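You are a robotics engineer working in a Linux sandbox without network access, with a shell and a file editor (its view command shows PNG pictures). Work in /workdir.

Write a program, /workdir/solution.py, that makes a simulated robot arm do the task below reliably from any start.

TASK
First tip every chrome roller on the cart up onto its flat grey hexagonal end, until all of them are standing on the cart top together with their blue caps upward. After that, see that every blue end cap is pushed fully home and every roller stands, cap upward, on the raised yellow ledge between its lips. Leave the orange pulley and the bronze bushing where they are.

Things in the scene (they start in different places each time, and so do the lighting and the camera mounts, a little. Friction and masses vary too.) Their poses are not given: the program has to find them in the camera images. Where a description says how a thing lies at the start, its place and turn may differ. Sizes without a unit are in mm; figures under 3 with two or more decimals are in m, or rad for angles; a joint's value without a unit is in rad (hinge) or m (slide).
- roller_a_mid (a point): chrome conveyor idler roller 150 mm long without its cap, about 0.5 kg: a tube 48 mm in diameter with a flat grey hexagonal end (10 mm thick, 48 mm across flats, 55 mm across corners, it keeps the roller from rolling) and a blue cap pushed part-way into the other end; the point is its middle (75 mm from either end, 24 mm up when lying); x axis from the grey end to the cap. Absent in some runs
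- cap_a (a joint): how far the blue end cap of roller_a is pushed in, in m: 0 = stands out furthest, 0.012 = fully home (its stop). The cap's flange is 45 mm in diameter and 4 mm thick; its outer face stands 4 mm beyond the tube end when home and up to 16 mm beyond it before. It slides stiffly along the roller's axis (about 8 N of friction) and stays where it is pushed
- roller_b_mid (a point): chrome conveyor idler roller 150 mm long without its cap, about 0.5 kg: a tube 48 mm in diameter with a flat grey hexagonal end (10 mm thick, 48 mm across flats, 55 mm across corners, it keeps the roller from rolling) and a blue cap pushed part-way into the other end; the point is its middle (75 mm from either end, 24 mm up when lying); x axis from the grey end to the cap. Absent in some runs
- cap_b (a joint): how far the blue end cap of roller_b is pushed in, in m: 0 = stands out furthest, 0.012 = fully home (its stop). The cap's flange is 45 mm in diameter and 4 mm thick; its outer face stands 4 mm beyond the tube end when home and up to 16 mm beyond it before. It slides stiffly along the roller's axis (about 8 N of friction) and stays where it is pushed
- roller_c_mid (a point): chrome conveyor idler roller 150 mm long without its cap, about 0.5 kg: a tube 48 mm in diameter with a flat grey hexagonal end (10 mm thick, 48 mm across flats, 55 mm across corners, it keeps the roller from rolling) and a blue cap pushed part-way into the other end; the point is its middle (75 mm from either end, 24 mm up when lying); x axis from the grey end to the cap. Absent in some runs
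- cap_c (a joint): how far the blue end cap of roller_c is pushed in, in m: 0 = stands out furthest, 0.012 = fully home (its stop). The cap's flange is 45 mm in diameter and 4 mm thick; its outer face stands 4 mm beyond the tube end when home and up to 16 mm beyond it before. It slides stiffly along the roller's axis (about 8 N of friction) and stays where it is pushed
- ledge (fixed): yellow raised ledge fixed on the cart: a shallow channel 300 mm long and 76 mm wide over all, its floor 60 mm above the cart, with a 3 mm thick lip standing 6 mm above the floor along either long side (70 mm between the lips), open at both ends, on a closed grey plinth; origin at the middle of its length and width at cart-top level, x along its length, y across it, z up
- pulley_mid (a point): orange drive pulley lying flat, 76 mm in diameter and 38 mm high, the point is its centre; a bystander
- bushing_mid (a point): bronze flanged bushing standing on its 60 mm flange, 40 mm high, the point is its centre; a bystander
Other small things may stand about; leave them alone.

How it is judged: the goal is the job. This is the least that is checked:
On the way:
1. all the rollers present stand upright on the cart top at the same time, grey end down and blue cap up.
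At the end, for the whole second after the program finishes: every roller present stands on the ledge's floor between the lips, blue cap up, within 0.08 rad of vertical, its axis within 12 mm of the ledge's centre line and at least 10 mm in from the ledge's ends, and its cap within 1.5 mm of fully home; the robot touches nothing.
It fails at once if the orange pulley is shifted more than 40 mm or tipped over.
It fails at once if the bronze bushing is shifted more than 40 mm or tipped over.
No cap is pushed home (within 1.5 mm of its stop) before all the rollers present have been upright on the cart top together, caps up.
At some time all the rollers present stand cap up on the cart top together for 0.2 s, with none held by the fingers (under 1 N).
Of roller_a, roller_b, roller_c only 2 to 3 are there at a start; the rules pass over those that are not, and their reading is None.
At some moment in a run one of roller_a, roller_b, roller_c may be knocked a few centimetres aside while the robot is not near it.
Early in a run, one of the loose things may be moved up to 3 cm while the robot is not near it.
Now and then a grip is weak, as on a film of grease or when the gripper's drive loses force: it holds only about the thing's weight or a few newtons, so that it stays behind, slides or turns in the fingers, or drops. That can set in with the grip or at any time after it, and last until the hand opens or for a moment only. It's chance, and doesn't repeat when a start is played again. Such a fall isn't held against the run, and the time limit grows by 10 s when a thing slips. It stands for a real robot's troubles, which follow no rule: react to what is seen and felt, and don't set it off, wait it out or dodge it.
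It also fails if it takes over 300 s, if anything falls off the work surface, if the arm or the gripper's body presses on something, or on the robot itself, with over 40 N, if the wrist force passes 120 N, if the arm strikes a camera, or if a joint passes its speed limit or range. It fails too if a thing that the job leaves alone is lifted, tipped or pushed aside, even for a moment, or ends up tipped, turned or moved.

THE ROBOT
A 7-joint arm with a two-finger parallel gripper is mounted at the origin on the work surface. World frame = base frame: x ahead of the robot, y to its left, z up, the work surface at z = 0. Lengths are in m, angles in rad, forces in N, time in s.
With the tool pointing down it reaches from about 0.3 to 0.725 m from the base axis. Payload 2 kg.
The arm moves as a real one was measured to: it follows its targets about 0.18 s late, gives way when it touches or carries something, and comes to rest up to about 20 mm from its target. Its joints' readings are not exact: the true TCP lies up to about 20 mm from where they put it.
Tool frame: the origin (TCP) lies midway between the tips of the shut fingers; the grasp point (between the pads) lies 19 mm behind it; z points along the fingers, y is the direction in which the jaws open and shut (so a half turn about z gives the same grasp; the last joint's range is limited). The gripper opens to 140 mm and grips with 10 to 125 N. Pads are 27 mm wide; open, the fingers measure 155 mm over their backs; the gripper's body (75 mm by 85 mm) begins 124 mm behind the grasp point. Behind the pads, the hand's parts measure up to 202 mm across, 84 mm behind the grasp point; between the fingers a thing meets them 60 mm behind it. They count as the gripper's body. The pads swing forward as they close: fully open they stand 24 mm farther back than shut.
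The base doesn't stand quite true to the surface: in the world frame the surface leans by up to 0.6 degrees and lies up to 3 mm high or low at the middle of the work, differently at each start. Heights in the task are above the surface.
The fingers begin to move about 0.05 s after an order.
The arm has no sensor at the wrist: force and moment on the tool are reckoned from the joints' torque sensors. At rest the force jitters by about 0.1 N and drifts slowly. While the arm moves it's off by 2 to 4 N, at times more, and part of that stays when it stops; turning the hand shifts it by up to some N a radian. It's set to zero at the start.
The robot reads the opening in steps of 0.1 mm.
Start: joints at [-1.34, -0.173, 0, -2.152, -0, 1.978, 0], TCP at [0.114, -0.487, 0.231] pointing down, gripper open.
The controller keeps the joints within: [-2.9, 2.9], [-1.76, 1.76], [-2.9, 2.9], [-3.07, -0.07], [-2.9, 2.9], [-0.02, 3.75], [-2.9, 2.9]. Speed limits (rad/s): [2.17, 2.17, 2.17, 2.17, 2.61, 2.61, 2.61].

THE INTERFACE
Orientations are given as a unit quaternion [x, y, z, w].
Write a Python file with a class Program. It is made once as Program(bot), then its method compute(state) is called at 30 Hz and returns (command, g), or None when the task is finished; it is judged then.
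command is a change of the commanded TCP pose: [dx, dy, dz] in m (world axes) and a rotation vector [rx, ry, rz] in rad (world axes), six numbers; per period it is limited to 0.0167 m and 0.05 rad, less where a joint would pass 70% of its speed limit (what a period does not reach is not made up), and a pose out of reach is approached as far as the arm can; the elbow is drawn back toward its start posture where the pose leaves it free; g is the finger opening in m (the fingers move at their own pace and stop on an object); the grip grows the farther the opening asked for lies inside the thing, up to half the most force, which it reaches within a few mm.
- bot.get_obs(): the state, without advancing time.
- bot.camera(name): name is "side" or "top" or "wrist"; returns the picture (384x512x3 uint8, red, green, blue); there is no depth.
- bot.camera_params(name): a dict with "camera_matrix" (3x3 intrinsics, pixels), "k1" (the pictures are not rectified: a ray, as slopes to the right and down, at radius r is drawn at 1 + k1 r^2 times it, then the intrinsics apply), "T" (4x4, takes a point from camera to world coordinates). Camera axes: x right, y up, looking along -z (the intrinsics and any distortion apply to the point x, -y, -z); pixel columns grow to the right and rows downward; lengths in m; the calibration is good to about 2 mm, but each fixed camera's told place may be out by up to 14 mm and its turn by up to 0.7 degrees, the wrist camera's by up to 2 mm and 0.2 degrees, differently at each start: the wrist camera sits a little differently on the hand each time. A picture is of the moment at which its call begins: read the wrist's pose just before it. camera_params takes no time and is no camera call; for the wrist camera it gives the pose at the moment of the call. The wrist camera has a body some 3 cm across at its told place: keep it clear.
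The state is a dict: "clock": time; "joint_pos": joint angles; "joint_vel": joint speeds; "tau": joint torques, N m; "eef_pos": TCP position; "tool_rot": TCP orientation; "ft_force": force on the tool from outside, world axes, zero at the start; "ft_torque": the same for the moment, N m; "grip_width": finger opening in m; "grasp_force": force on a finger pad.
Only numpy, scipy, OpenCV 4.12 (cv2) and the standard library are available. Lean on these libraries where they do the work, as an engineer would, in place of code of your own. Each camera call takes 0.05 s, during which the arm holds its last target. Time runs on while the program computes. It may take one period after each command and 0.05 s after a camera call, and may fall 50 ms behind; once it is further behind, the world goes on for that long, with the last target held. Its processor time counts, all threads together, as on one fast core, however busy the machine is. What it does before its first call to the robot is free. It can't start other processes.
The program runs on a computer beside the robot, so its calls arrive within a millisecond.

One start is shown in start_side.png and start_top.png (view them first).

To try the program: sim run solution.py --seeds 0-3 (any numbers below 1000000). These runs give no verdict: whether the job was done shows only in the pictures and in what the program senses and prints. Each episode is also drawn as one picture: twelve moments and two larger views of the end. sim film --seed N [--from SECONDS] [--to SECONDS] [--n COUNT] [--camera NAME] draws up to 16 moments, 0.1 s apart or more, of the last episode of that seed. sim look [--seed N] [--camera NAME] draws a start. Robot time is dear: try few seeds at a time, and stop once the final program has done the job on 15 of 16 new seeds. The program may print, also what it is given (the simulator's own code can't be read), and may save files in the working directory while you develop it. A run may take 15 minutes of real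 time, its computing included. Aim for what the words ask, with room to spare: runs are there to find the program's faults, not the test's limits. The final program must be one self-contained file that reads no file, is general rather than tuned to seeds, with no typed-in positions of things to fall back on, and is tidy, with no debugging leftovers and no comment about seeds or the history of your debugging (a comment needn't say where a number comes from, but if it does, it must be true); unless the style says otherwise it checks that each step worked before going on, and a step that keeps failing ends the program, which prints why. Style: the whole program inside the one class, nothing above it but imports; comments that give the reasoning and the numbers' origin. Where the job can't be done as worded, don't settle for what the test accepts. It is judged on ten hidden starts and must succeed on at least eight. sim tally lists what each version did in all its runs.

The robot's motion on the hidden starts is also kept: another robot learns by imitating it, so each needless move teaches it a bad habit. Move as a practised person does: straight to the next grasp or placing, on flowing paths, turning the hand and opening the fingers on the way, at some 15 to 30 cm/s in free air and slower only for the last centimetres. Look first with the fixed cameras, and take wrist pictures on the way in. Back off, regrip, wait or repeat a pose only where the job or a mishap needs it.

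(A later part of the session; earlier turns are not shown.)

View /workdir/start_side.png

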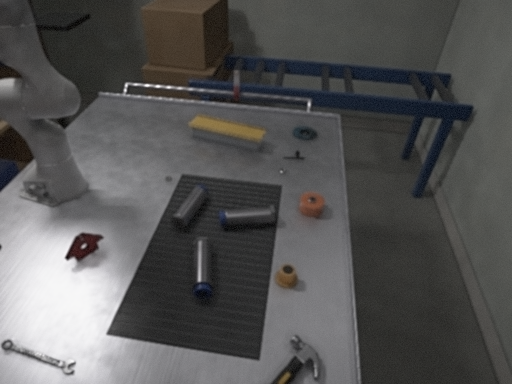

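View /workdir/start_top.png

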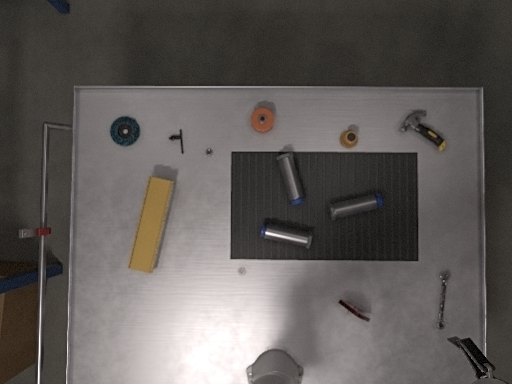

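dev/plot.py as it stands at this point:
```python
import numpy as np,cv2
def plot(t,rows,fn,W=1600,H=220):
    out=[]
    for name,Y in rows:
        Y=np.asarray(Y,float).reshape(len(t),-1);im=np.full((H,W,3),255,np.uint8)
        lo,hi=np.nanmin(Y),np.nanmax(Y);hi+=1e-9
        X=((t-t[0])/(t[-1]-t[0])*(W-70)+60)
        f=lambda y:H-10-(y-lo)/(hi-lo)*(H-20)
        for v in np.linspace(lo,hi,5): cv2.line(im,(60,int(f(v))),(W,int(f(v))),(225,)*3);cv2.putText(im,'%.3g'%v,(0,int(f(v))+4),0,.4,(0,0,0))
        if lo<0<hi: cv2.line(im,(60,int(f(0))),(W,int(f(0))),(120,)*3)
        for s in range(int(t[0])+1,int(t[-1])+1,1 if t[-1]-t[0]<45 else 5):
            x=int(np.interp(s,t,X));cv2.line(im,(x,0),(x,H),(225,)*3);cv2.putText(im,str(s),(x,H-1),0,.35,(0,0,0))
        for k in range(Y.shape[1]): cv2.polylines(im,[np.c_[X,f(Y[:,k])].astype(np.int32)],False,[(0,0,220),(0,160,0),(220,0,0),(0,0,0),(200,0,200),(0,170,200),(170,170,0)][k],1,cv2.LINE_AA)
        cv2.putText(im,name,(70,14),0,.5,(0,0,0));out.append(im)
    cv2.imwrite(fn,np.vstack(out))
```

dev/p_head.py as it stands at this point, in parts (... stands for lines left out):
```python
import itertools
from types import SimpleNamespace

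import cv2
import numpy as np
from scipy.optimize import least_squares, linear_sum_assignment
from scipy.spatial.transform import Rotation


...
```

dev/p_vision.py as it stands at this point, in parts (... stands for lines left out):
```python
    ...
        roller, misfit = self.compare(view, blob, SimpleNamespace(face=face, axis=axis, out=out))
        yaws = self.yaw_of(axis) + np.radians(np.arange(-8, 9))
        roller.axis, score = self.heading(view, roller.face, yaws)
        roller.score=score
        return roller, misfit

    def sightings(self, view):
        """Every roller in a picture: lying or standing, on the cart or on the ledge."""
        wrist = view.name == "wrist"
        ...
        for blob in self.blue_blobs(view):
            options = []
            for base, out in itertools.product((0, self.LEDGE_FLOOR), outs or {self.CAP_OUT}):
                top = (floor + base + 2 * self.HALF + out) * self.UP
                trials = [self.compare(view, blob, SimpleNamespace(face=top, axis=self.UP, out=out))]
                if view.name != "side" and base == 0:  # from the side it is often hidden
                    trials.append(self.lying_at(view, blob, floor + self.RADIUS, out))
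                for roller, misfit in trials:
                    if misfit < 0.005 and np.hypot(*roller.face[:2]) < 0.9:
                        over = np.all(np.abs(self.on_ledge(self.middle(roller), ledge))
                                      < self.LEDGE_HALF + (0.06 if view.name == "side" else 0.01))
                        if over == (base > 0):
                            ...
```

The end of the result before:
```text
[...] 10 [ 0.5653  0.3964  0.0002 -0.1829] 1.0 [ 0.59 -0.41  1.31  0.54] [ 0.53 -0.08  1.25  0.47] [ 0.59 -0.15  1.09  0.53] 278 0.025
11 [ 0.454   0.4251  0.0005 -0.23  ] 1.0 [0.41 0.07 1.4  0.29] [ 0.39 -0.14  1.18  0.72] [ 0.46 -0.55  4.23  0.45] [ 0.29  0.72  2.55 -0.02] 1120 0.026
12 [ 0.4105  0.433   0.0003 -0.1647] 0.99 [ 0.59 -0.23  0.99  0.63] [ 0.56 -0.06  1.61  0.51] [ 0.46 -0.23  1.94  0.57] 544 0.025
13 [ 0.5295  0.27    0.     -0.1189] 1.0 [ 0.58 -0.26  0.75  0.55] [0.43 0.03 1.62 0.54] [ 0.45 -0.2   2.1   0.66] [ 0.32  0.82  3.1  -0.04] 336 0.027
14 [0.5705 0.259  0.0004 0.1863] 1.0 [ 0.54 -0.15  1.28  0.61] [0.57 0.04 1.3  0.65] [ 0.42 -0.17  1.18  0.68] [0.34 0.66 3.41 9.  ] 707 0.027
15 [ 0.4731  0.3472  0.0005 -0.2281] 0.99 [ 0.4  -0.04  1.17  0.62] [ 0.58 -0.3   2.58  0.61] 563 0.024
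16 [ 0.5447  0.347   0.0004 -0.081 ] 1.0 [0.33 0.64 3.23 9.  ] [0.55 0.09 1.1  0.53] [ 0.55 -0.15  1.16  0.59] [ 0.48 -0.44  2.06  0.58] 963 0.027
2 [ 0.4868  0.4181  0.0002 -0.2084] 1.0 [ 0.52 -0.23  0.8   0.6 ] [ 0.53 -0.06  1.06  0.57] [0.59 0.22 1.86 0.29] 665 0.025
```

```bash
cd /workdir; cat > dev/ed.py <<'E'
class F:
    def __init__(s,p='/workdir/solution.py'): s.p=p;s.s=open(p).read()
    def rep(s,a,b):
        assert s.s.count(a)==1,(s.s.count(a),a)
        s.s=s.s.replace(a,b)
    def between(s,a,b,new):
        i=s.s.index(a);j=s.s.index(b,i);s.s=s.s[:i]+new+s.s[j:]
    def save(s): open(s.p,'w').write(s.s)
E
cat > dev/p_main.py <<'E'
    def __init__(self, bot):
        cv2.setNumThreads(1)
        self.bot = bot
        self.state = bot.get_obs()
        self.sent = np.array(self.state["eef_pos"]), Rotation.from_quat(self.state["tool_rot"])
        # The planned pose is `origin` plus the part done so far of each overlapping stroke.
        self.origin = np.r_[self.sent[0], self.yaw_of(self.sent[1].apply([1, 0, 0])), 0]
        self.home = self.origin.copy()
        self.strokes, self.time = [], 0.0
        self.trail = deque([np.r_[self.state["clock"] - 1, self.origin]], maxlen=12)
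        self.trim, self.trimming = np.zeros(6), np.ones(6)
        self.forces = deque([np.zeros(3)], maxlen=8)
        self.opening = self.state["grip_width"]
        self.rollers, self.held = [], None
        self.floor = 0.0  # the cart top's height as the arm reads it
        self.ledge = self.ledge_from_top = self.clutter = None
        self.job = self.work()

    def compute(self, state):
        # After a pause for thought the plan slips a little, so that the arm need not jump.
        step = min(state["clock"] - self.state["clock"], 0.07)
        self.state, self.time = state, self.time + step
        self.forces.append(np.array(state["ft_force"]))
        try:
            next(self.job)
        except StopIteration:
            return None
        except self.Mishap as why:
            print(f"Giving up: {why}")
            return None
        return self.command(step), self.opening

    # ---------------------------------------------------------------- the job

    def work(self):
        self.survey()
        mishaps, upset = 0, False
        while True:
            try:
                if upset:
                    yield from self.recover()
                    upset = False
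                elif not all(map(self.upright, self.rollers)):
                    yield from self.tip_up()
                elif not all(r.placed for r in self.rollers):
                    yield from self.shelve()
                else:
                    break
            except self.Mishap as why:
                mishaps, upset = mishaps + 1, True
                if mishaps > 9 or self.state["clock"] > 280:
                    raise
                print(f"{self.state['clock']:.1f} s: {why}; trying again")
        yield from self.finish(-self.LAG)
        print(f"Done: {len(self.rollers)} rollers stand on the ledge with their caps home")

    def survey(self):
        """Find the ledge, the rollers and the bystanders with the top camera."""
        for _ in range(3):
            view = self.look("top")
            edge = self.yellow_edge(view)
            if edge is None:
                continue
            points = self.at_height(view, edge, self.LEDGE_FLOOR)[:, :2].astype(np.float32)
            centre, (width, height), angle = cv2.minAreaRect(points)
            yaw = np.arctan(np.tan(np.radians(angle + 90 * (height > width))))  # away from the base
            self.ledge, fitting = self.fit_ledge(np.r_[centre, 0, yaw], [(view, edge)], 0.001)
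            self.ledge_from_top = self.ledge
            self.rollers = [
                SimpleNamespace(face=r.face, axis=r.axis, out=r.out, pressed=False, placed=False)
                for r in self.sightings(view)]
            if fitting > 0.6 and 2 <= len(self.rollers) <= 3:
                self.clutter = KDTree(self.find_clutter(view))
                return
        raise self.Mishap("the top camera does not show the ledge and two or three rollers")

    def tip_up(self):
        """Stand one lying roller on the cart."""
        plans = []
        for roller in self.rollers:
            if not self.upright(roller):
                plans.append((*self.plan_tip(roller), roller))
                yield from self.tick()
        _, grasp, stand, roller = min(plans, key=lambda plan: plan[0])
        yaw, tilt, along = grasp

        def aim():
            return self.lying_grasp(roller, yaw, tilt, along)

        self.opening = self.OPEN
        yield from self.approach(roller, aim, self.way_out(aim()))
        yield from self.grip(roller)
        self.stroke(0.085 * self.UP)
        yield from self.finish(0.45)
        self.travel(stand + np.r_[0.022 * self.UP, 0, 0], 0.01 * self.UP)
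        while self.remaining() > 0.3:
            yield from self.pause(min(0.45, self.remaining() - 0.3))
            self.watch_grip()
        yield from self.finish(0)
        yield from self.set_down()
        yield from self.review(roller)

    def shelve(self):
        """Press one standing roller's cap home and carry the roller to the ledge."""
        # Taking the nearest to the ledge first leaves the way free for the others.
        roller = min((r for r in self.rollers if not r.placed),
                     key=lambda r: np.linalg.norm(self.on_ledge(r.face, self.ledge) * [0.3, 1]))
        slot = self.free_slot(roller)
        # Jaws across the ledge centre the roller between the lips and miss its neighbours there.
        turns = np.radians([0, 25, -25, 50, -50, 75, -75])
        poses = np.array([[*(roller.face - self.DEPTH * self.UP), self.ledge[3] + turn, 0]
                          for turn in turns])
        yaw = poses[np.argmin(self.crowding(poses) + np.abs(turns)), 3]

        def above(height):
            return np.r_[roller.face + height * self.UP, yaw, 0]

        def over_slot():
            """The pose that holds the roller's foot 10 mm above the lips."""
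            hand = np.r_[0, 0, 0, self.ledge[3], self.plumb_tilt()]
            hand[:3] = (self.slot_point(slot) + 0.016 * self.UP
                        - self.frames(hand) @ self.foot(self.held))
            return hand

        if roller.pressed:
            yield from self.approach(roller, lambda: above(-self.DEPTH), 0.1 * self.UP)
        else:
            yield from self.approach(roller, lambda: above(0.018), 0.05 * self.UP, self.SHUT)
            yield from self.press(roller)
            self.stroke(above(-self.DEPTH) - self.goal())
            yield from self.settle(0.004)
        yield from self.grip(roller)
        self.stroke(max(self.ledge[2] + 0.09 - self.foot(roller)[2], 0.03) * self.UP)
        # A roller that stays behind must be noticed before a sideways move drags it over.
        yield from self.finish(0.3)
        self.watch_grip()
        self.travel(over_slot(), 0.012 * self.UP)
        shots = []
        while self.remaining() > 0.15:
            yield from self.pause(min(0.3, self.remaining() - 0.15))
            view = self.watch_grip()
            if np.linalg.norm(view.tcp[:2] - self.goal()[:2]) < 0.2:
                self.track_ledge(view, shots)
            self.correct(over_slot())
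        if not shots:
            raise self.Mishap("the wrist camera did not find the ledge")
        yield from self.settle(0.002)
        yield from self.set_down()
        roller.placed = self.seated(roller, self.ledge)
        if not roller.placed:
            raise self.Mishap("the roller is not seated between the lips")
        yield from self.review(roller)

    def approach(self, roller, aim, way_out, last_opening=OPEN):
        """Go to aim(), correcting it with wrist pictures of the roller on the way in."""
        self.opening = self.OPEN
        self.travel(aim(), way_out)
        shots, heights = [], []
        while self.remaining() > 0.2:
            if self.in_sight(roller.face):
                if self.track(roller, self.look("wrist"), shots, heights):
                    self.correct(aim())
                yield from self.pause(0.12)
            if not shots and self.remaining() < 0.45:
                raise self.Mishap("the wrist camera did not find the roller")
            yield from self.tick()
        self.opening = last_opening
        yield from self.settle(0.004)

    def grip(self, roller):
        self.opening, self.trimming = self.GRIP, np.zeros(6)
        yield from self.pause(1.0, lambda: self.state["grasp_force"] > 25
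                              and self.state["grip_width"] < 0.05)
        yield from self.pause(0.06)
        self.trimming = np.ones(6)
        if not 0.044 < self.state["grip_width"] < 0.052:
            raise self.Mishap("the fingers did not close on the tube")
        # From here on the roller is known in the tool frame, centred by the jaws.
        face = (roller.face - self.state["eef_pos"]) @ self.tool() * [1, 0, 1]
        axis = roller.axis @ self.tool() * [1, 0, 1]
        self.held = SimpleNamespace(
            roller=roller, face=face, axis=axis / np.linalg.norm(axis), out=roller.out,
            width=self.state["grip_width"], first_face=face, rest=self.middle(roller)[2])

    def press(self, roller):
        """Push the cap down until it stands still under well over its 8 N of friction."""
        yield from self.feel(0.07, 19)
        for _ in range(3):
            height = self.state["eef_pos"][2]
            yield from self.pause(0.16)
            if height - self.state["eef_pos"][2] < 0.0005 and self.force()[2] > 17:
                break
            self.origin[2] -= 0.003
        else:
            raise self.Mishap("the cap did not come to its stop")
        height = self.state["eef_pos"][2]
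        if abs(height - (roller.face[2] - roller.out + self.CAP_HOME)) > 0.012:
            raise self.Mishap("the fingertips did not stop at the height of a seated cap")
        roller.face, roller.out, roller.pressed = np.r_[roller.face[:2], height], self.CAP_HOME, True
        self.stroke((height + 0.005 - self.goal()[2]) * self.UP, 0.35)
        yield from self.pause(0.8, lambda: self.force()[2] < 3)
        self.opening = self.OPEN
        yield from self.pause(0.8, lambda: self.state["grip_width"] > 0.04)
        self.trimming = np.ones(6)

    def feel(self, depth, force):
        """Go down at 4.5 cm/s until the upward force on the hand has grown by `force`."""
        self.trimming = np.array([1, 1, 0, 1, 1, 1])  # giving way to the contact is no error
        before, start = np.median(self.forces, axis=0)[2], self.time
        while self.force()[2] - before < force:
            if (self.time - start) * 0.045 > depth:
                raise self.Mishap("the hand met nothing on the way down")
            then = self.time
            yield from self.tick()
            self.origin[2] -= 0.045 * (self.time - then)

    def set_down(self):
        """Lower the held roller until it is carried from below, let go, and see how it stands."""
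        yield from self.feel(0.06, 6.5)  # a little more than its weight
        self.stroke(-0.045 * self.LAG * -self.UP, 0.1)  # the target had run ahead by this much
        yield from self.pause(0.12)
        roller = self.held.roller
        roller.axis = self.UP
        yield from self.let_go()
        yield from self.finish(0.5)
        self.track(roller, self.look("wrist"), [], [])

    def let_go(self):
        """Open the fingers and start drawing them clear."""
        self.held, self.opening, self.trimming = None, self.OPEN, np.zeros(6)
        yield from self.pause(0.6, lambda: self.state["grip_width"] > 0.062)
        self.stroke(0.7 * self.way_out(self.goal()), 0.8)
        yield from self.pause(0.25)
        self.trimming = np.ones(6)

    def recover(self):
        """Stop, free the hand and find all the rollers again."""
        self.origin, self.strokes = self.planned(self.time - self.LAG), []
        self.trimming = np.zeros(6)
        if self.held and self.foot(self.held.roller)[2] > self.floor + 0.01:
            self.stroke([0, 0, 0, 0, (self.plumb_tilt() - self.goal()[4])
                         * self.upright(self.held.roller)])
            yield from self.finish(0)
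            if np.linalg.norm(self.force()) < 12:
                yield from self.feel(0.3, 6.5)
        yield from self.let_go()
        self.trimming = np.zeros(6)
        yield from self.finish(-self.LAG)
        self.trimming = np.ones(6)
        yield from self.review(*self.rollers)

    # ---------------------------------------------------------------- keeping track

    def review(self, *wanted):
        """Bring all rollers up to date; if one that matters is out of sight, go and look for it."""
        # Before the first cap is pressed, and at the end, every roller must be seen standing.
        if all(map(self.upright, self.rollers)) and (
                all(r.placed for r in self.rollers) or not any(r.pressed for r in self.rollers)):
            wanted = self.rollers
        for attempt in range(3):
            unseen = yield from self.take_stock()
            lost = [r for r in unseen if any(r is w for w in wanted)]
            if not lost:
                return
            # First look from high above its last place, then clear the top camera's view.
            bearing = self.yaw_of(lost[0].face)
            radius = np.clip(np.hypot(*lost[0].face[:2]) + 0.08, 0.45, 0.58)
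            lookouts = [np.r_[radius * np.cos(bearing), radius * np.sin(bearing), 0.33, bearing, 0],
                        self.home]
            if attempt < 2:
                self.travel(lookouts[attempt], np.zeros(3))
                yield from self.finish(-self.LAG)
        raise self.Mishap("a roller cannot be found")

    def take_stock(self):
        """Match what the cameras show to the known rollers; give those not seen."""
        unseen, strays = set(range(len(self.rollers))), []
        for name in ("wrist", "top", "side"):
            if name == "side" and not unseen:
                break
            found = self.sightings(self.look(name))
            pairs = self.match(found)
            if name != "side":
                strays += [s for s in found if not any(s is p for p in pairs.values())]
            for index, seen in pairs.items():
                roller = self.rollers[index]
                if name == "top" and roller.placed:
                    roller.placed = self.seated(seen, self.ledge_from_top)
                # The top camera's own error explains a few centimetres.
                if not roller.placed and index in unseen and (name == "wrist" or (
                        name == "top" and np.linalg.norm(self.foot(seen) - self.foot(roller)) > 0.04)):
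                    roller.face, roller.axis = seen.face, seen.axis
                unseen.discard(index)
            yield from self.tick()
        # A roller that has fallen or rolled away shows as one that matches none of the others.
        for stray in strays:
            known = [r for i, r in enumerate(self.rollers) if i not in unseen]
            if unseen and all(self.unlike(r, stray) > 0.06 for r in known):
                index = min(unseen, key=lambda i: self.unlike(self.rollers[i], stray))
                roller = self.rollers[index]
                roller.face, roller.axis, roller.placed = stray.face, stray.axis, False
                unseen.discard(index)
        return [self.rollers[i] for i in unseen]

    @staticmethod
    def unlike(a, b):
        return np.linalg.norm(a.face - b.face) + 0.05 * np.linalg.norm(a.axis - b.axis)

    def match(self, found):
        """Sightings by roller index, allowing for camera error and a knock."""
        if not found:
            return {}
        cost = np.minimum([[self.unlike(r, s) for s in found] for r in self.rollers], 0.1)
        return {i: found[j] for i, j in zip(*linear_sum_assignment(cost)) if cost[i, j] < 0.1}

    def in_sight(self, point):
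        """Whether a wrist picture now would show a point from near enough."""
        pose = np.array(self.bot.camera_params("wrist")["T"])
        x, y, z = (point - pose[:3, 3]) @ pose[:3, :3]
        return -z < 0.5 and abs(x) < -0.7 * z and abs(y) < -0.55 * z

    def track(self, roller, view, shots, heights):
        """Add a wrist picture to those of a roller and refine its place; False if it is not seen."""
        target = None
        for index, seen in self.match(self.sightings(view)).items():
            other = self.rollers[index]
            if other is roller:
                target = seen
            elif not other.placed:
                other.face, other.axis = seen.face, seen.axis
        if target is None:
            return False
        shots.append(target.shot)
        roller.face, roller.axis = target.face, target.axis
        self.fit_cap(roller, shots[-4:], target.face[2], 0.012)
        if not self.upright(roller):
            if self.edge_on(view, roller.face, roller.axis) > 0.1 and self.in_sight(self.foot(roller)):
                heights.append(self.height_from_length(view, roller))
                self.fit_cap(roller, shots[-4:], np.median(heights[-3:]), 0.003)
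            self.floor = np.clip(roller.face[2] - self.RADIUS, -0.03, 0.03)
        return True

    def track_ledge(self, view, shots):
        """Add a wrist picture to those of the ledge and refine its place."""
        roller = self.held.roller
        ring = np.c_[self.FOOT_RADIUS * self.RING[::4], np.zeros(12)]
        self.hide(view, np.vstack([roller.face + ring, self.foot(roller) + ring]))
        edge = self.yellow_edge(view)
        if edge is not None:
            ledge, fitting = self.fit_ledge(self.ledge, [*shots[-2:], (view, edge)], 0.01)
            if fitting > 0.5:
                self.ledge = ledge
                shots.append((view, edge))

    def watch_grip(self):
        """See by its cap whether the roller has slid or turned in the fingers, and allow for it."""
        held = self.held
        if not self.in_sight(held.roller.face):
            return None
        view = self.look("wrist")
        roller = SimpleNamespace(face=view.tcp + view.tool @ held.face, axis=view.tool @ held.axis,
                                 out=held.out)
        # Being nearest to the camera, the held cap is the largest.
        blob = max(self.blue_blobs(view), key=np.sum, default=None)
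        if blob is None:
            return view
        points = self.cap_points(view, roller.face, roller.axis, roller.out)
        free = self.visible(view, points[(points @ self.FAN.T).argmax(0)])
        if free.sum() < 8:
            return view
        self.fit_cap(roller, [(view, blob, free)], roller.face[2], 0.03, view.tool[:, 1])
        held.seen = (roller.face - view.tcp) @ view.tool, roller.axis @ view.tool, free.sum()
        return view

    def plumb_tilt(self):
        """The hand's tilt at which the held roller is upright."""
        return -np.arctan2(self.held.axis[0], -self.held.axis[2])

    def seated(self, roller, ledge):
        along, across = np.abs(self.on_ledge(roller.face, ledge))
        return self.upright(roller) and along < 0.132 and across < 0.0115

    # ---------------------------------------------------------------- planning

    def lying_grasp(self, roller, yaw, tilt, along):
        """The pose, nearest to `yaw`, that grips a lying roller `along` from its middle."""
        pose = np.r_[0, 0, 0, yaw + self.wrap(2 * (self.yaw_of(roller.axis) - yaw)) / 2, tilt]
        # The tips go 11 mm past the axis, which leaves their corners some 8 mm above the cart.
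        pose[:3] = self.middle(roller) + along * roller.axis + 0.011 * self.frames(pose)[:, 2]
        return pose

    def way_out(self, pose):
        """The straight stretch by which the hand comes to or leaves a grasp: back and a bit up."""
        way = 0.4 * self.UP - self.frames(pose)[..., 2]
        return 0.12 * way / np.linalg.norm(way, axis=-1, keepdims=True)

    def pose_cost(self, poses, ignore):
        """How awkward grasp poses are, at the roller and on the way out."""
        back = poses.copy()
        back[:, :3] += 0.7 * self.way_out(poses)
        return sum(self.crowding(p, ignore) + self.strain(p) for p in (poses, back))

    def plan_tip(self, roller):
        """The cheapest way to stand a roller up: its cost in s, (yaw, tilt, along), last pose."""
        grasps = [(self.yaw_of(roller.axis) + half_turns * np.pi, (-1.0) ** half_turns * lean, along)
                  for half_turns in range(-2, 3) for along in (0, 0.025, -0.02)
                  for lean in np.radians([12, 20, 28, 36, 44])]
        poses = np.array([self.lying_grasp(roller, *grasp) for grasp in grasps])
        _, tilts, alongs = np.array(grasps).T
        # Better to grip at the balance point, and with the camera where it can watch the cap.
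        costs = (self.duration(poses - self.goal()) + self.pose_cost(poses, roller)
                 + 0.3 * np.abs(poses[:, 3] - self.goal()[3]) - 0.8 * np.abs(tilts)
                 + 60 * np.abs(alongs) + 0.8 * (tilts > 0))
        spots, spot_costs = self.standing_spots(roller)
        turns = np.radians(np.arange(-120, 121, 20))
        best = (np.inf,)
        for i in np.argsort(costs)[:5]:
            tilt = tilts[i] - np.sign(tilts[i]) * np.pi / 2
            stands = np.array([[*spot, self.floor + self.HALF + alongs[i], poses[i, 3] + turn, tilt]
                               for spot in spots for turn in turns])
            stands[:, :3] += 0.011 * self.frames(stands)[..., 2]
            total = (costs[i] + np.repeat(spot_costs, len(turns)) + self.duration(stands - poses[i])
                     + self.pose_cost(stands, roller) + 0.2 * np.abs(stands[:, 3]))
            if total.min() < best[0]:
                best = total.min(), grasps[i], stands[total.argmin()]
        return best

    def standing_spots(self, roller):
        """The few best places near a roller to stand it, out of the way of the work to come."""
        steps = np.array(list(itertools.product(np.arange(-0.12, 0.121, 0.03), repeat=2)))
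        spots = self.middle(roller)[:2] + steps
        beside_ledge = (np.abs(self.on_ledge(spots, self.ledge)) - self.LEDGE_HALF).max(1)
        # Should it fall, it ought not to reach a bystander.
        costs = (5 * np.hypot(*steps.T) + 20 * np.maximum(0.17 - self.clutter.query(spots)[0], 0)
                 + 40 * np.maximum(0.1 - beside_ledge, 0)
                 + 30 * np.maximum(np.abs(np.hypot(*spots.T) - 0.52) - 0.1, 0))
        for other in self.rollers:
            if other is not roller:
                # The hand will lean out over a lying roller's cap.
                lane = other.face + np.outer(np.linspace(-0.14, 0.12, 8), other.axis)
                gap = np.linalg.norm(spots[:, None] - lane[:, :2], axis=2).min(1)
                costs += 50 * np.maximum(0.125 - gap, 0)
        best = np.argsort(costs)[:6]
        return spots[best], costs[best]

    def slot_point(self, along):
        direction = np.array([np.cos(self.ledge[3]), np.sin(self.ledge[3]), 0])
        return self.ledge[:3] + self.LEDGE_FLOOR * self.UP + np.multiply.outer(along, direction)

    def free_slot(self, roller):
        """Where along the ledge to put a roller: far end first, as the camera looks from the near."""
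        slots = np.arange(-0.11, 0.111, 0.005)
        waiting = sum(not r.placed for r in self.rollers)
        costs = np.abs(slots - (0.08 * waiting - 0.175))
        costs += 2 * np.maximum(np.hypot(*self.slot_point(slots).T[:2]) - 0.735, 0)
        for other in self.rollers:
            along, across = self.on_ledge(other.face, self.ledge)
            if other is not roller and abs(across) < 0.05:
                costs += 5 * np.maximum(0.07 - np.abs(slots - along), 0)
        return slots[costs.argmin()]

    def crowding(self, poses, ignore=None):
        """A cost for the hand or its load coming within 15 mm of anything at each pose."""
        gap = (2 * self.RADIUS if self.held else self.OPEN) / 2
        tip = -self.pad_setback(2 * gap)
        # Balls (x, y, z, radius) in the tool frame: pad, links, then body, wrist and camera.
        finger = [(x, gap + 0.004, tip - z, 0.005) for x in (-0.009, 0.009) for z in (0.004, 0.035)]
        finger += [(0, gap + 0.016, tip - 0.074, 0.019), (0, gap / 2 + 0.03, -0.12, 0.024)]
        balls = [*finger, *np.multiply(finger, [1, -1, 1, 1]), (0, 0, -0.18, 0.055),
                 (0, 0, -0.26, 0.055), (0, 0, -0.36, 0.1), (-0.076, 0.016, -0.223, 0.027)]
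        if self.held:
            ignore, axis, foot = self.held.roller, self.held.axis, self.foot(self.held)
            balls += [(*(foot + up * axis), self.RADIUS) for up in (0.024, 0.06, 0.1, 0.14)]
            rim = self.RING[::8] @ np.array([[0, 1, 0], np.cross([0, 1, 0], axis)])
            balls += [(*point, 0) for point in foot + self.FOOT_RADIUS * rim]
        balls = np.array(balls)
        points = poses[:, None, :3] + balls[:, :3] @ self.frames(poses).transpose(0, 2, 1)
        gaps = np.maximum((np.abs(self.on_ledge(points, self.ledge)) - self.LEDGE_HALF).max(-1),
                          points[..., 2] - self.ledge[2] - self.LEDGE_LIP)
        for roller in self.rollers:
            if roller is not ignore:
                gaps = np.minimum(gaps, self.distance_to(roller, points))
        over = points[..., 2] - self.floor - 0.045  # the bystanders are about 40 mm high
        low = over - balls[:, 3] < 0.015
        beside = self.clutter.query(points[low][:, :2], distance_upper_bound=0.12)[0] - 0.01
        gaps[low] = np.minimum(gaps[low], np.maximum(beside, over[low]))
        return (np.maximum(0.015 - (gaps - balls[:, 3]).min(1), 0) / 0.007) ** 2

    def strain(self, poses):
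        """A cost for bringing the arm near the end of its reach or of a joint's range.

        The arm has a Franka Panda's lengths and keeps its elbow up, so the upper arm and forearm
        form a triangle with the wrist. The wrist lies 88 mm off the tool's axis toward the
        forearm, hence the iteration.
        """
        frames = self.frames(poses)
        x, z = frames[..., 0], frames[..., 2]
        flange = poses[:, :3] - 0.351 * z - 0.333 * self.UP
        forearm = flange * [1, 1, 0]
        for _ in range(5):
            offset = forearm - (forearm * z).sum(1, keepdims=True) * z
            offset /= np.linalg.norm(offset, axis=1, keepdims=True)
            wrist = flange - 0.088 * offset
            span, bearing = np.linalg.norm(wrist, axis=1), self.yaw_of(wrist.T)
            corner = np.arccos(np.minimum((0.393 ** 2 + span ** 2 - 0.327 ** 2) / (0.786 * span), 1))
            pitch = np.arcsin(wrist[:, 2] / span) - corner - 0.212
            forearm = np.c_[np.cos(pitch) * np.cos(bearing), np.cos(pitch) * np.sin(bearing),
                            np.sin(pitch)]
        joint6 = np.pi - np.arccos(np.clip((forearm * z).sum(1), -1, 1))
        joint7 = np.arctan2((np.cross(offset, x) * z).sum(1), (offset * x).sum(1))
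        joint7 = bearing - poses[:, 3] + self.wrap(joint7 - bearing + poses[:, 3])
        # Each term reaches 1 somewhat before its limit; near pi, joint 6 makes the wrist flip.
        excess = [(span - 0.65) / 0.03, (0.27 - span) / 0.03, (joint6 - 2.6) / 0.2,
                  (np.abs(joint7) - 2.4) / 0.15]
        return (np.maximum(excess, 0) ** 2).sum(0)

    def travel(self, goal, way_in):
        """Set off for a pose by the cheapest clear route that arrives from goal + way_in."""
        start, before = self.goal(), goal + np.r_[way_in, 0, 0]
        aside = np.cross(self.UP, (before - start)[:3])
        aside = np.r_[aside / max(np.linalg.norm(aside), 0.1), 0, 0]
        # A route may rise, and at half way have the hand nearer to upright or the load to one side.
        bends = [np.zeros(5), np.r_[0, 0, 0, 0, -(start[4] + goal[4]) / 2]]
        if self.held:
            bends += [k * aside for k in (0.05, -0.05, 0.11, -0.11)]
        best = (np.inf,)
        for rise, bend in itertools.product((0, 0.03, 0.06, 0.1, 0.14, 0.19), bends):
            height = min(start[2], before[2]) + rise
            up, down = (np.r_[0, 0, max(height - end[2], 0), 0, 0] for end in (start, before))
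            across = before + down - start - up
            strokes = list(self.strokes)
            if up.any():
                strokes.append((self.time, self.duration(up), up))
            self.chain(strokes, across, self.duration(np.abs(across) + np.abs(bend)))
            begin, length, _ = strokes[-1]
            strokes += [(begin, length / 2, bend), (begin + length / 2, length / 2, -bend)]
            self.chain(strokes, goal - before - down, 1.15 * self.duration(goal - before - down))
            end = max(b + n for b, n, _ in strokes)
            cost = end - self.time + (8 if self.held else 2) * rise + np.abs(bend) @ [4, 4, 0, 0, 0.3]
            if cost < best[0]:
                path = self.planned(np.linspace(self.time, end, 36), strokes)
                trouble = self.crowding(path) + 0.5 * self.strain(path)
                cost += trouble.max() + 3 * trouble.mean()
                if cost < best[0]:
                    best = cost, strokes
        self.strokes = best[1]

    # ---------------------------------------------------------------- moving

    @staticmethod
    def frames(poses):
        """Tool orientation matrices of poses."""
        c, s = np.cos(poses[..., 3]), np.sin(poses[..., 3])
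        ct, st = np.cos(poses[..., 4]), np.sin(poses[..., 4])
        entries = [c * ct, s, -c * st, s * ct, -c, -s * st, -st, 0 * c, -ct]
        return np.stack(entries, -1).reshape(*c.shape, 3, 3)

    @staticmethod
    def duration(change):
        """Time for a stroke whose peak stays under about 0.33 m/s and 1.25 rad/s."""
        change = np.asarray(change)
        steady = np.maximum(np.linalg.norm(change[..., :3], axis=-1) / 0.21,
                            np.linalg.norm(change[..., 3:], axis=-1) / 0.8)
        return np.hypot(steady, 0.5)

    def chain(self, strokes, change, length):
        """Add a stroke that starts before the others end, so that the corner is rounded."""
        end = max([self.time] + [b + n for b, n, _ in strokes])
        strokes.append((max(self.time, end - min(0.5, 0.7 * length)), length, change))

    def stroke(self, change, length=None):
        """Start a stroke now, on top of those under way."""
        change = np.r_[change, np.zeros(5 - len(change))]
        self.strokes.append((self.time, length or self.duration(change), change))

    def correct(self, goal):
        change = goal - self.goal()
        self.stroke(change, max(0.6 * self.duration(change), min(self.remaining() - 0.3, 0.8)))

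    def planned(self, time, strokes=None):
        pose = self.origin + np.zeros((*np.shape(time), 5))
        for begin, length, change in strokes or self.strokes:
            done = 0.5 - 0.5 * np.cos(np.pi * np.clip((time - begin) / length, 0, 1))
            pose += np.multiply.outer(done, change)
        return pose

    def goal(self):
        return self.origin + sum(change for _, _, change in self.strokes)

    def remaining(self):
        return max([-1.0] + [begin + length - self.time for begin, length, _ in self.strokes])

    def tool(self):
        return Rotation.from_quat(self.state["tool_rot"]).as_matrix()

    def force(self):
        return np.mean(list(self.forces)[-2:], axis=0)

    def command(self, step):
        """The change of target that follows the plan, plus a trim for the arm's friction and sag."""
        over = [s[0] + s[1] < self.time - 1 for s in self.strokes]
        self.origin = self.origin + sum(s[2] for s, done in zip(self.strokes, over) if done)
        self.strokes = [s for s, done in zip(self.strokes, over) if not done]
        pose = self.planned(self.time)
        self.trail.append(np.r_[self.bot.get_obs()["clock"], pose])
        clocks, *history = np.transpose(self.trail)
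        due = np.array([np.interp(self.state["clock"] - self.LAG, clocks, h) for h in history])
        error = np.r_[due[:3] - self.state["eef_pos"],
                      Rotation.from_matrix(self.frames(due) @ self.tool().T).as_rotvec()]
        # The lag is only roughly known, so the error says less the faster the hand moves.
        speed = np.linalg.norm((pose - due) * [1, 1, 1, 0.2, 0.2]) / self.LAG
        self.trim += 2.8 * step * self.trimming * error / (1 + (speed / 0.1) ** 2)
        limit = np.repeat([0.06, 0.3], 3)
        self.trim = np.clip(self.trim, -limit, limit)

        position, rotation = self.sent
        target = Rotation.from_rotvec(self.trim[3:]) * Rotation.from_matrix(self.frames(pose))
        move, turn = pose[:3] + self.trim[:3] - position, (target * rotation.inv()).as_rotvec()
        share = 1 / max(1, np.linalg.norm(move) / 0.015, np.linalg.norm(turn) / 0.046)
        self.sent = position + share * move, Rotation.from_rotvec(share * turn) * rotation
        return share * np.r_[move, turn]

    def tick(self):
        """Let one period pass, watching for a collision and for a lost roller."""
        yield
        if self.held:
            roller = self.held.roller
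            roller.face = self.state["eef_pos"] + self.tool() @ self.held.face
            roller.axis = self.tool() @ self.held.axis
            if self.state["grip_width"] < self.held.width - 0.002:
                self.held = None
                raise self.Mishap("the roller slipped out of the fingers")
        # The trim rests only where contact is meant.
        if np.linalg.norm(self.force()) > (20 if self.trimming.all() else 60):
            raise self.Mishap("the hand ran into something")

    def pause(self, seconds, until=lambda: False):
        end = self.time + seconds
        while self.time < end and not until():
            yield from self.tick()

    def finish(self, early):
        """Go on until the strokes have only `early` seconds left."""
        yield from self.pause(self.remaining() - early)

    def settle(self, tolerance):
        """Go on until the hand, or the foot of the roller in it, is in line with its goal."""
        point = self.foot(self.held) if self.held else np.zeros(3)
        goal = self.goal()[:3] + self.frames(self.goal()) @ point

        def there():
            error = (self.state["eef_pos"] + self.tool() @ point - goal) @ self.tool()
            return np.linalg.norm(error * [0.7, 1, 0.6]) < tolerance

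        yield from self.finish(0)
        yield from self.pause(1.5, there)

E
cat dev/p_head.py dev/p_main.py dev/p_vision.py > solution.py
python3 - <<'E'
import sys;sys.path.insert(0,'dev')
from ed import F
f=F()
f.rep("import itertools\n","import itertools\nfrom collections import deque\n")
f.rep("from scipy.spatial.transform","from scipy.spatial import KDTree\nfrom scipy.spatial.transform")
f.rep("    UP = np","    DEPTH = 0.044   # of the fingertips below the cap's face in a grip from above\n    UP = np")
f.rep("        roller.score=score\n        return roller, misfit","        return roller, misfit if score > 0.15 and misfit < 0.007 else np.inf")
f.rep("    def sightings(self",'''    def standing_at(self, view, blob, height, out):
        """An upright roller that explains a blob, and its misfit."""
        guess = SimpleNamespace(face=height * self.UP, axis=self.UP, out=out)
        roller, misfit = self.compare(view, blob, guess)
        if misfit > 0.0045:
            return None, np.inf
        # The cap's face has a grey centre, which only the side camera is too far off to see.
        centre = self.pixels(view, self.slopes(view, roller.face))
        red, green, blue = cv2.getRectSubPix(view.rgb, (1, 1), tuple(centre))[0, 0].astype(int)
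        ring = self.pixels(view, self.slopes(view, roller.face + [0.016, 0, 0]))
        r, g, b = cv2.getRectSubPix(view.rgb, (1, 1), tuple(ring))[0, 0].astype(int)
        return roller, misfit if view.name != "top" or blue - green < 0.7 * (b - g) else np.inf

    def sightings(self''')
f.between("                top = (floor + base","                        over = np.all",'''                trials = [self.standing_at(view, blob, floor + base + 2 * self.HALF + out, out)]
                if view.name != "side" and base == 0:  # from the side it is often hidden
                    trials.append(self.lying_at(view, blob, floor + self.RADIUS, out))
                for roller, misfit in trials:
                    if misfit < np.inf and np.hypot(*roller.face[:2]) < 0.9:
''')
f.s=f.s.rstrip()+"\n"
f.save()
E
cat > dev/wrap.py <<'E'

import pickle as _pk, time as _tm
np.set_printoptions(precision=4,suppress=True,linewidth=200)
_P=Program
class Program(_P):
    def __init__(s,bot):
        s._log=[];s._pics=[];s._ev=[]
        super().__init__(bot)
        s._key=abs(hash(tuple(np.round(np.array(bot.camera_params('top')['T']).ravel(),6))))%1000000
        print('KEY',s._key)
        s._f=open(f'/workdir/data/run_{s._key}.pkl','wb')
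    def _d(s,*a): _pk.dump(a,s._f);s._f.flush()
    def ev(s,*a): s._d('ev',f"{s.state['clock']:.2f} "+' '.join(str(x) for x in a))
    def compute(s,st):
        r=super().compute(st)
        s._d('log',st,s.planned(s.time),s.trim.copy())
        if r is None:
            for n in('top','side','wrist'): s.look(n)
        return r
    def look(s,n):
        o=s.bot.get_obs();p=s.bot.camera_params(n);v=super().look(n);s._d('pic',n,o,p,v.rgb);return v
    def track(s,r,v,sh,h):
        ok=super().track(r,v,sh,h);s.ev('  track',ok,r.face,round(s.yaw_of(r.axis),2),round(r.out,4),'floor',round(s.floor,4),np.array(h[-1:]),sh[-1][2].sum() if sh else '');return ok
    def track_ledge(s,v,sh):
        super().track_ledge(v,sh);s.ev('  ledge',len(sh),s.ledge)
    def watch_grip(s,*a):
        h=s.held
        try: return super().watch_grip(*a)
        finally: s.ev('  held',h.face,h.axis,getattr(h,'seen',''))
    def travel(s,g,w):
        t=_tm.process_time();super().travel(g,w);t=_tm.process_time()-t
        p=s.planned(np.linspace(s.time,s.time+s.remaining(),30))
        s.ev('travel',g,'T %.1f zmax %.3f crowd %.1f strain %.1f cpu %.3f'%(s.remaining(),p[:,2].max(),s.crowding(p).max(),s.strain(p).max(),t))
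    def grip(s,r):
        s.ev('grip err',s.state['eef_pos']-s.goal()[:3],'F',s.force());yield from super().grip(r);s.ev('gripped',s.state['grip_width'],round(s.state['grasp_force']),'F',s.force())
    def feel(s,*a):
        s.ev('feel err',s.state['eef_pos']-s.goal()[:3]);yield from super().feel(*a)
        s.ev('felt',s.state['eef_pos'],'F',s.force(),*(('foot',s.foot(s.held.roller),s.on_ledge(s.foot(s.held.roller),s.ledge),s.held.roller.axis) if s.held else ()))
    def seated(s,r,l):
        s.ev('seated','top' if l is s.ledge_from_top else 'wrist',s.on_ledge(r.face,l),round(r.face[2]-l[2],4));return super().seated(r,l)
    def take_stock(s):
        u=yield from super().take_stock();s.ev('stock unseen',len(u),*[np.r_[r.face,r.axis[2]] for r in s.rollers]);return u
E
cat > dev/go.sh <<'E'
#!/bin/bash
cd /workdir; cat solution.py dev/wrap.py $2 > dev/dbg.py
sim run dev/dbg.py --seeds $1 > o.txt; grep -v -e KEY -e '^  printed' o.txt | sed 's/peaks (.*limit)://'
python3 - <<'P'
import re,os
for s,k in re.findall(r'seed (\d+):.*?KEY (\d+)',open('o.txt').read(),re.S): os.replace(f'data/run_{k}.pkl',f'data/r{s}.pkl')
P
E
cat > dev/an.py <<'E'
import sys,pickle;sys.path.insert(0,'/workdir/dev')
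from plot import *
def load(s):
    f=open(f'/workdir/data/r{s}.pkl','rb');D={'ev':[],'log':[],'pic':[]}
    try:
        while 1: a=pickle.load(f);D[a[0]].append(a[1:])
    except Exception: return D
if __name__=='__main__':
    D=load(sys.argv[2]);a,b=map(float,sys.argv[3:5]) if len(sys.argv)>3 else (0,999)
    if 'e' in sys.argv[1]:
        for e, in D['ev']:
            if a<=float(e.split()[0])<=b: print(e)
    if 'p' in sys.argv[1]:
        L=[l for l in D['log'] if a<=l[0]['clock']<=b];g=lambda k:np.array([l[0][k] for l in L]);t=g('clock')
        v=np.linalg.norm(np.gradient(g('eef_pos'),t,axis=0),axis=1)
        plot(t,[('z, speed',np.c_[g('eef_pos')[:,2],v]),('trim',np.array([l[2] for l in L])*[1e3,1e3,1e3,200,200,200]),('F',g('ft_force')),('q',g('joint_pos')),('w,gf',np.c_[g('grip_width')*1e3,g('grasp_force')])],'/workdir/m.png')
    if 'i' in sys.argv[1]:
        P=[p for p in D['pic'] if a<=p[1]['clock']<=b];P=[P[i] for i in np.unique(np.linspace(0,len(P)-1,16).round().astype(int))];I=[]
        for n,o,p,im in P:
            im=im[...,::-1].copy();cv2.putText(im,'%.2f'%o['clock'],(5,20),0,.7,(0,255,255),2);I.append(im)
        while len(I)%4: I.append(I[0]*0)
        cv2.imwrite('/workdir/m2.png',cv2.resize(np.vstack([np.hstack(I[i:i+4]) for i in range(0,len(I),4)]),None,fx=.8,fy=.8,interpolation=cv2.INTER_AREA))
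E
chmod +x dev/go.sh; time dev/go.sh 2; python3 dev/an.py epi 2
```

```text
seed 2: stopped at 73.85 s: the program stopped with an error, or used up its computing time (73.85 s)
   {'wrist_N': 13.23, 'joint_speed': 0.68}
    Traceback (most recent call last):
      File "/workdir/dev/dbg.py", line 1048, in compute
        for n in('top','side','wrist'): s.look(n)
                                        ~~~~~~^^^
      File "/workdir/dev/dbg.py", line 1051, in look
        o=s.bot.get_obs();p=s.bot.camera_params(n);v=super().look(n);s._d('pic',n,o,p,v.rgb);return v
                                                                     ~~~~^^^^^^^^^^^^^^^^^^^
      File "/workdir/dev/dbg.py", line 1042, in _d
        def _d(s,*a): _pk.dump(a,s._f);s._f.flush()
                      ~~~~~~~~^^^^^^^^
    OSError: [Errno 27] File too large
    13.2 s: the fingers did not close on the tube; trying again
    22.5 s: the fingers did not close on the tube; trying again
    27.4 s: the fingers did not close on the tube; trying again
    32.4 s: the fingers did not close on the tube; trying again
    37.4 s: the fingers did not close on the tube; trying again
    44.6 s: the fingers did not close on the tube; trying again
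    51.9 s: the fingers did not close on the tube; trying again
    59.2 s: the fingers did not close on the tube; trying again
    66.4 s: the fingers did not close on the tube; trying again
    Giving up: the fingers did not close on the tube
seed 2 drawn, picture: /workdir/pics/film_18_2.png
1 run
0.15 travel [ 0.5609 -0.3219  0.0161 -1.1868 -0.7679] T 2.8 zmax 0.229 crowd 0.0 strain 0.2 cpu 0.000
1.65   track True [ 0.517  -0.2454  0.0355] 1.99 0.0125 floor 0.0115 [0.036] 16
1.83   track True [ 0.5209 -0.2434  0.0321] 1.97 0.0131 floor 0.0081 [0.0345] 16
2.02   track True [ 0.5242 -0.2431  0.0274] 1.97 0.0137 floor 0.0034 [0.0345] 16
2.20   track True [ 0.5248 -0.2426  0.0261] 1.99 0.0139 floor 0.0021 [0.0345] 16
2.38   track True [ 0.5239 -0.2416  0.0265] 2.01 0.0139 floor 0.0025 [0.0345] 16
2.57   track True [ 0.5229 -0.2402  0.027 ] 1.97 0.0141 floor 0.003 [0.0345] 16
2.75   track True [ 0.5223 -0.2396  0.0263] 1.97 0.0142 floor 0.0023 [0.0345] 16
3.57 grip err [-0.0017 -0.0027 -0.0009] F [ 0.532  -1.3204  0.9618]
3.87 gripped 0.045264 64 F [-0.6166  0.1575  1.0612]
4.07 travel [ 0.5004 -0.3073  0.0894 -1.885   0.8029] T 2.4 zmax 0.103 crowd 0.0 strain 0.0 cpu 0.003
4.53   held [-0.0644  0.     -0.0801] [-0.7049 -0.     -0.7093] (array([-0.065 , -0.0001, -0.0804]), array([-0.7112, -0.    , -0.703 ]), np.int64(16))
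5.02   held [-0.0644  0.     -0.0801] [-0.7049 -0.     -0.7093] (array([-0.0653, -0.0002, -0.0796]), array([-0.7214, -0.    , -0.6925]), np.int64(16))
5.50   held [-0.0644  0.     -0.0801] [-0.7049 -0.     -0.7093] (array([-0.0653,  0.    , -0.0801]), array([-0.7231,  0.    , -0.6907]), np.int64(16))
5.98   held [-0.0644  0.     -0.0801] [-0.7049 -0.     -0.7093] (array([-0.0652,  0.0001, -0.0813]), array([-0.7234, -0.    , -0.6904]), np.int64(16))
6.23   held [-0.0644  0.     -0.0801] [-0.7049 -0.     -0.7093] (array([-0.0652,  0.0002, -0.0821]), array([-0.7251, -0.    , -0.6886]), np.int64(16))
6.55 feel err [-0.0136  0.0545 -0.0071]
7.75 felt [ 0.4889 -0.2193  0.0558] F [-1.7741 -2.9296  0.9025] foot [ 0.4867 -0.2292 -0.0063] [ 0.1338 -0.6333] [-0.0198 -0.0066  0.9998]
8.32   track True [ 0.4847 -0.2362  0.1714] 0.0 0.0088 floor 0.0023 [] 16
8.53 stock unseen 0 [ 0.494  -0.233   0.1683  1.    ] [ 0.5322 -0.0639  0.024   0.    ] [0.5898 0.2184 0.024  0.    ]
8.60 travel [ 0.4862 -0.1468  0.0137 -2.0769 -0.3491] T 1.9 zmax 0.126 crowd 0.3 strain 0.0 cpu 0.002
8.60   track True [ 0.5119 -0.0941  0.0501] 1.08 0.0158 floor 0.0261 [0.0493] 16
8.78   track True [ 0.5109 -0.0952  0.0515] 1.06 0.0156 floor 0.0275 [0.0511] 16
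8.97   track True [ 0.5101 -0.0945  0.0514] 1.06 0.0152 floor 0.0274 [0.0525] 16
9.15   track True [ 0.5096 -0.0932  0.0507] 1.05 0.0144 floor 0.0267 [0.0514] 16
9.33   track True [ 0.5104 -0.0889  0.0484] 1.05 0.0123 floor 0.0244 [0.0297] 16
9.52   track True [ 0.5147 -0.0798  0.0321] 1.06 0.0112 floor 0.0081 [0.0324] 16
9.70   track True [ 0.5153 -0.0804  0.0307] 1.05 0.0095 floor 0.0067 [0.0311] 16
9.88   track True [ 0.5163 -0.0813  0.0307] 1.05 0.0102 floor 0.0067 [0.0297] 16
10.07   track True [ 0.5179 -0.0812  0.0308] 1.05 0.0107 floor 0.0068 [0.0327] 16
10.25   track True [ 0.5201 -0.0792  0.0327] 1.06 0.0121 floor 0.0087 [0.0378] 12
10.43   track False [ 0.5201 -0.0792  0.0327] 1.06 0.0121 floor 0.0087 [0.0378] 12
12.18 grip err [-0.0158  0.1081  0.0006] F [ 0.5353 -1.4804 -0.5409]
14.67 stock unseen 1 [ 0.5081 -0.2167  0.166   1.    ] [ 0.5256 -0.0931  0.0327  0.    ] [0.5898 0.2184 0.024  0.    ]
14.67 travel [0.5439 0.2014 0.33   0.3546 0.    ] T 3.3 zmax 0.330 crowd 0.0 strain 0.0 cpu 0.000
18.30 stock unseen 0 [ 0.5081 -0.2167  0.166   1.    ] [ 0.5256 -0.0931  0.0327  0.    ] [0.5949 0.2037 0.0327 0.    ]
18.37 travel [0.5398 0.125  0.023  0.9599 0.4887] T 1.5 zmax 0.330 crowd 0.0 strain 0.0 cpu 0.000
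18.93   track True [0.5954 0.202  0.0254] 0.98 0.0156 floor 0.0014 [0.0257] 16
19.12   track True [0.5942 0.2023 0.0248] 0.96 0.016 floor 0.0008 [0.0254] 16
19.30   track True [0.5924 0.2021 0.0244] 0.96 0.016 floor 0.0004 [0.0248] 16
19.48   track False [0.5924 0.2021 0.0244] 0.96 0.016 floor 0.0004 [0.0248] 16
19.67   track False [0.5924 0.2021 0.0244] 0.96 0.016 floor 0.0004 [0.0248] 16
21.42 grip err [-0.0112  0.1148  0.0014] F [-0.837   2.5497 -1.1633]
23.82 stock unseen 0 [ 0.5081 -0.2167  0.166   1.    ] [ 0.528  -0.093   0.0248  0.    ] [0.5965 0.2009 0.0244 0.    ]
23.88 travel [0.5373 0.1252 0.0147 0.9076 0.4887] T 0.9 zmax 0.095 crowd 0.0 strain 0.0 cpu 0.000
23.88   track True [0.5966 0.2012 0.0253] 0.91 0.016 floor 0.0013 [0.0254] 11
24.07   track False [0.5966 0.2012 0.0253] 0.91 0.016 floor 0.0013 [0.0254] 11
24.25   track True [0.5964 0.2013 0.0256] 0.91 0.016 floor 0.0016 [0.0263] 11
24.43   track True [0.5963 0.2014 0.0259] 0.91 0.016 floor 0.0019 [0.0266] 11
24.62   track False [0.5963 0.2014 0.0259] 0.91 0.016 floor 0.0019 [0.0266] 11
26.37 grip err [-0.0112  0.112   0.0016] F [-0.3836 -0.4308 -0.7041]
28.77 stock unseen 0 [ 0.5081 -0.2167  0.166   1.    ] [ 0.528  -0.093   0.0248  0.    ] [0.5962 0.2013 0.0259 0.    ]
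28.83 travel [0.537  0.1255 0.0162 0.9076 0.4887] T 0.9 zmax 0.096 crowd 0.0 strain 0.0 cpu 0.000
28.83   track True [0.5964 0.2012 0.0258] 0.91 0.016 floor 0.0018 [0.0259] 11
29.02   track False [0.5964 0.2012 0.0258] 0.91 0.016 floor 0.0018 [0.0259] 11
29.20   track False [0.5964 0.2012 0.0258] 0.91 0.016 floor 0.0018 [0.0259] 11
29.38   track False [0.5964 0.2012 0.0258] 0.91 0.016 floor 0.0018 [0.0259] 11
29.57   track False [0.5964 0.2012 0.0258] 0.91 0.016 floor 0.0018 [0.0259] 11
31.32 grip err [-0.0146  0.1175  0.0003] F [-0.358  -0.4176 -0.6732]
33.75 stock unseen 0 [ 0.5081 -0.2167  0.166   1.    ] [ 0.528  -0.093   0.0248  0.    ] [0.5966 0.2007 0.0258 0.    ]
33.82 travel [0.5374 0.125  0.0161 0.9076 0.4887] T 0.9 zmax 0.096 crowd 0.0 strain 0.0 cpu 0.000
33.82   track True [0.5967 0.2003 0.0247] 0.91 0.016 floor 0.0007 [0.0248] 12
34.00   track False [0.5967 0.2003 0.0247] 0.91 0.016 floor 0.0007 [0.0248] 12
34.18   track False [0.5967 0.2003 0.0247] 0.91 0.016 floor 0.0007 [0.0248] 12
34.37   track True [0.5963 0.2003 0.0249] 0.91 0.016 floor 0.0009 [0.0247] 11
34.55   track False [0.5963 0.2003 0.0249] 0.91 0.016 floor 0.0009 [0.0247] 11
36.30 grip err [-0.0132  0.1156  0.0006] F [ 0.4819  0.7435 -1.467 ]
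38.78 stock unseen 1 [ 0.5081 -0.2167  0.166   1.    ] [ 0.528  -0.093   0.0248  0.    ] [0.5963 0.2003 0.0249 0.    ]
38.78 travel [0.5498 0.1847 0.33   0.3241 0.    ] T 1.3 zmax 0.330 crowd 0.0 strain 0.0 cpu 0.002
40.45 stock unseen 0 [ 0.5081 -0.2167  0.166   1.    ] [ 0.532  -0.0901  0.0249  0.    ] [0.6036 0.1993 0.0249 0.    ]
40.52 travel [0.5444 0.1235 0.0152 0.9076 0.4887] T 1.5 zmax 0.330 crowd 0.0 strain 0.0 cpu 0.000
41.05   track True [0.5992 0.1981 0.0286] 0.93 0.0148 floor 0.0046 [0.0289] 16
41.23   track True [0.5983 0.1984 0.0281] 0.93 0.0154 floor 0.0041 [0.0286] 16
41.42   track True [0.5966 0.1986 0.0278] 0.93 0.0156 floor 0.0038 [0.0271] 16
41.60   track False [0.5966 0.1986 0.0278] 0.93 0.0156 floor 0.0038 [0.0271] 16
41.78   track False [0.5966 0.1986 0.0278] 0.93 0.0156 floor 0.0038 [0.0271] 16
43.57 grip err [-0.0107  0.1118  0.002 ] F [-0.7944  0.8295  0.1259]
46.05 stock unseen 1 [ 0.5081 -0.2167  0.166   1.    ] [ 0.529  -0.0914  0.0281  0.    ] [0.5966 0.1986 0.0278 0.    ]
46.05 travel [0.5503 0.1832 0.33   0.3214 0.    ] T 1.3 zmax 0.330 crowd 0.0 strain 0.0 cpu 0.002
47.72 stock unseen 0 [ 0.5081 -0.2167  0.166   1.    ] [ 0.5315 -0.0883  0.0278  0.    ] [0.6063 0.1968 0.0278 0.    ]
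47.78 travel [0.5434 0.1245 0.0181 0.8552 0.4887] T 1.5 zmax 0.330 crowd 0.0 strain 0.0 cpu 0.001
48.32   track True [0.6026 0.1954 0.0294] 0.89 0.0153 floor 0.0054 [0.0298] 16
48.50   track True [0.6018 0.1954 0.0284] 0.89 0.0157 floor 0.0044 [0.0284] 16
48.68   track True [0.6002 0.1956 0.0275] 0.89 0.0158 floor 0.0035 [0.0254] 16
48.87   track False [0.6002 0.1956 0.0275] 0.89 0.0158 floor 0.0035 [0.0254] 16
49.05   track False [0.6002 0.1956 0.0275] 0.89 0.0158 floor 0.0035 [0.0254] 16
50.83 grip err [-0.0101  0.1122  0.0018] F [-0.2081  2.0249 -0.5219]
53.32 stock unseen 1 [ 0.5081 -0.2167  0.166   1.    ] [ 0.5286 -0.0908  0.0284  0.    ] [0.6002 0.1956 0.0275 0.    ]
53.32 travel [0.5515 0.1797 0.33   0.315  0.    ] T 1.3 zmax 0.330 crowd 0.0 strain 0.0 cpu 0.002
54.98 stock unseen 0 [ 0.5081 -0.2167  0.166   1.    ] [ 0.5316 -0.0886  0.0275  0.    ] [0.6077 0.1956 0.0275 0.    ]
55.05 travel [0.5435 0.1242 0.0178 0.8378 0.4887] T 1.5 zmax 0.330 crowd 0.0 strain 0.0 cpu 0.000
55.58   track True [0.6043 0.1939 0.0291] 0.87 0.0154 floor 0.0051 [0.0295] 16
55.77   track True [0.6035 0.1938 0.0276] 0.87 0.0158 floor 0.0036 [0.0271] 16
55.95   track True [0.6019 0.194  0.0263] 0.87 0.0157 floor 0.0023 [0.0266] 16
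56.13   track False [0.6019 0.194  0.0263] 0.87 0.0157 floor 0.0023 [0.0266] 16
56.32   track False [0.6019 0.194  0.0263] 0.87 0.0157 floor 0.0023 [0.0266] 16
58.10 grip err [-0.01    0.1127  0.0018] F [-2.6161  2.0151 -0.3908]
60.58 stock unseen 1 [ 0.5081 -0.2167  0.166   1.    ] [ 0.5289 -0.0919  0.0276  0.    ] [0.6019 0.194  0.0263 0.    ]
60.58 travel [0.552  0.1779 0.33   0.3118 0.    ] T 1.3 zmax 0.330 crowd 0.0 strain 0.0 cpu 0.001
62.25 stock unseen 0 [ 0.5081 -0.2167  0.166   1.    ] [ 0.5319 -0.0895  0.0263  0.    ] [0.5786 0.2307 0.0263 0.    ]
62.32 travel [0.5183 0.1562 0.0166 0.8901 0.4887] T 1.5 zmax 0.330 crowd 0.0 strain 0.0 cpu 0.000
62.85   track True [0.5748 0.2292 0.0289] 0.94 0.015 floor 0.0049 [0.0293] 16
63.03   track False [0.5748 0.2292 0.0289] 0.94 0.015 floor 0.0049 [0.0293] 16
63.22   track False [0.5748 0.2292 0.0289] 0.94 0.015 floor 0.0049 [0.0293] 16
63.40   track False [0.5748 0.2292 0.0289] 0.94 0.015 floor 0.0049 [0.0293] 16
63.58   track False [0.5748 0.2292 0.0289] 0.94 0.015 floor 0.0049 [0.0293] 16
65.37 grip err [-0.0109  0.114   0.0024] F [-0.9617  2.1625  0.0547]
67.85 stock unseen 1 [ 0.5081 -0.2167  0.166   1.    ] [ 0.5319 -0.0895  0.0263  0.    ] [0.5748 0.2292 0.0289 0.    ]
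67.85 travel [0.5388 0.2148 0.33   0.3794 0.    ] T 1.3 zmax 0.330 crowd 0.0 strain 0.0 cpu 0.002
69.52 stock unseen 0 [ 0.5081 -0.2167  0.166   1.    ] [ 0.5311 -0.0867  0.0289  0.    ] [0.5834 0.226  0.0289 0.    ]
69.58 travel [0.5197 0.1553 0.0192 0.8378 0.4887] T 1.5 zmax 0.330 crowd 0.0 strain 0.0 cpu 0.002
70.12   track True [0.5807 0.2243 0.0285] 0.84 0.0159 floor 0.0045 [0.0289] 16
70.30   track False [0.5807 0.2243 0.0285] 0.84 0.0159 floor 0.0045 [0.0289] 16
70.48   track False [0.5807 0.2243 0.0285] 0.84 0.0159 floor 0.0045 [0.0289] 16
70.67   track False [0.5807 0.2243 0.0285] 0.84 0.0159 floor 0.0045 [0.0289] 16
70.85   track False [0.5807 0.2243 0.0285] 0.84 0.0159 floor 0.0045 [0.0289] 16
72.63 grip err [-0.0099  0.1136  0.0013] F [-0.0825  3.3115  1.5438]

real	1m58.079s
user	0m0.057s
sys	0m0.006s
```

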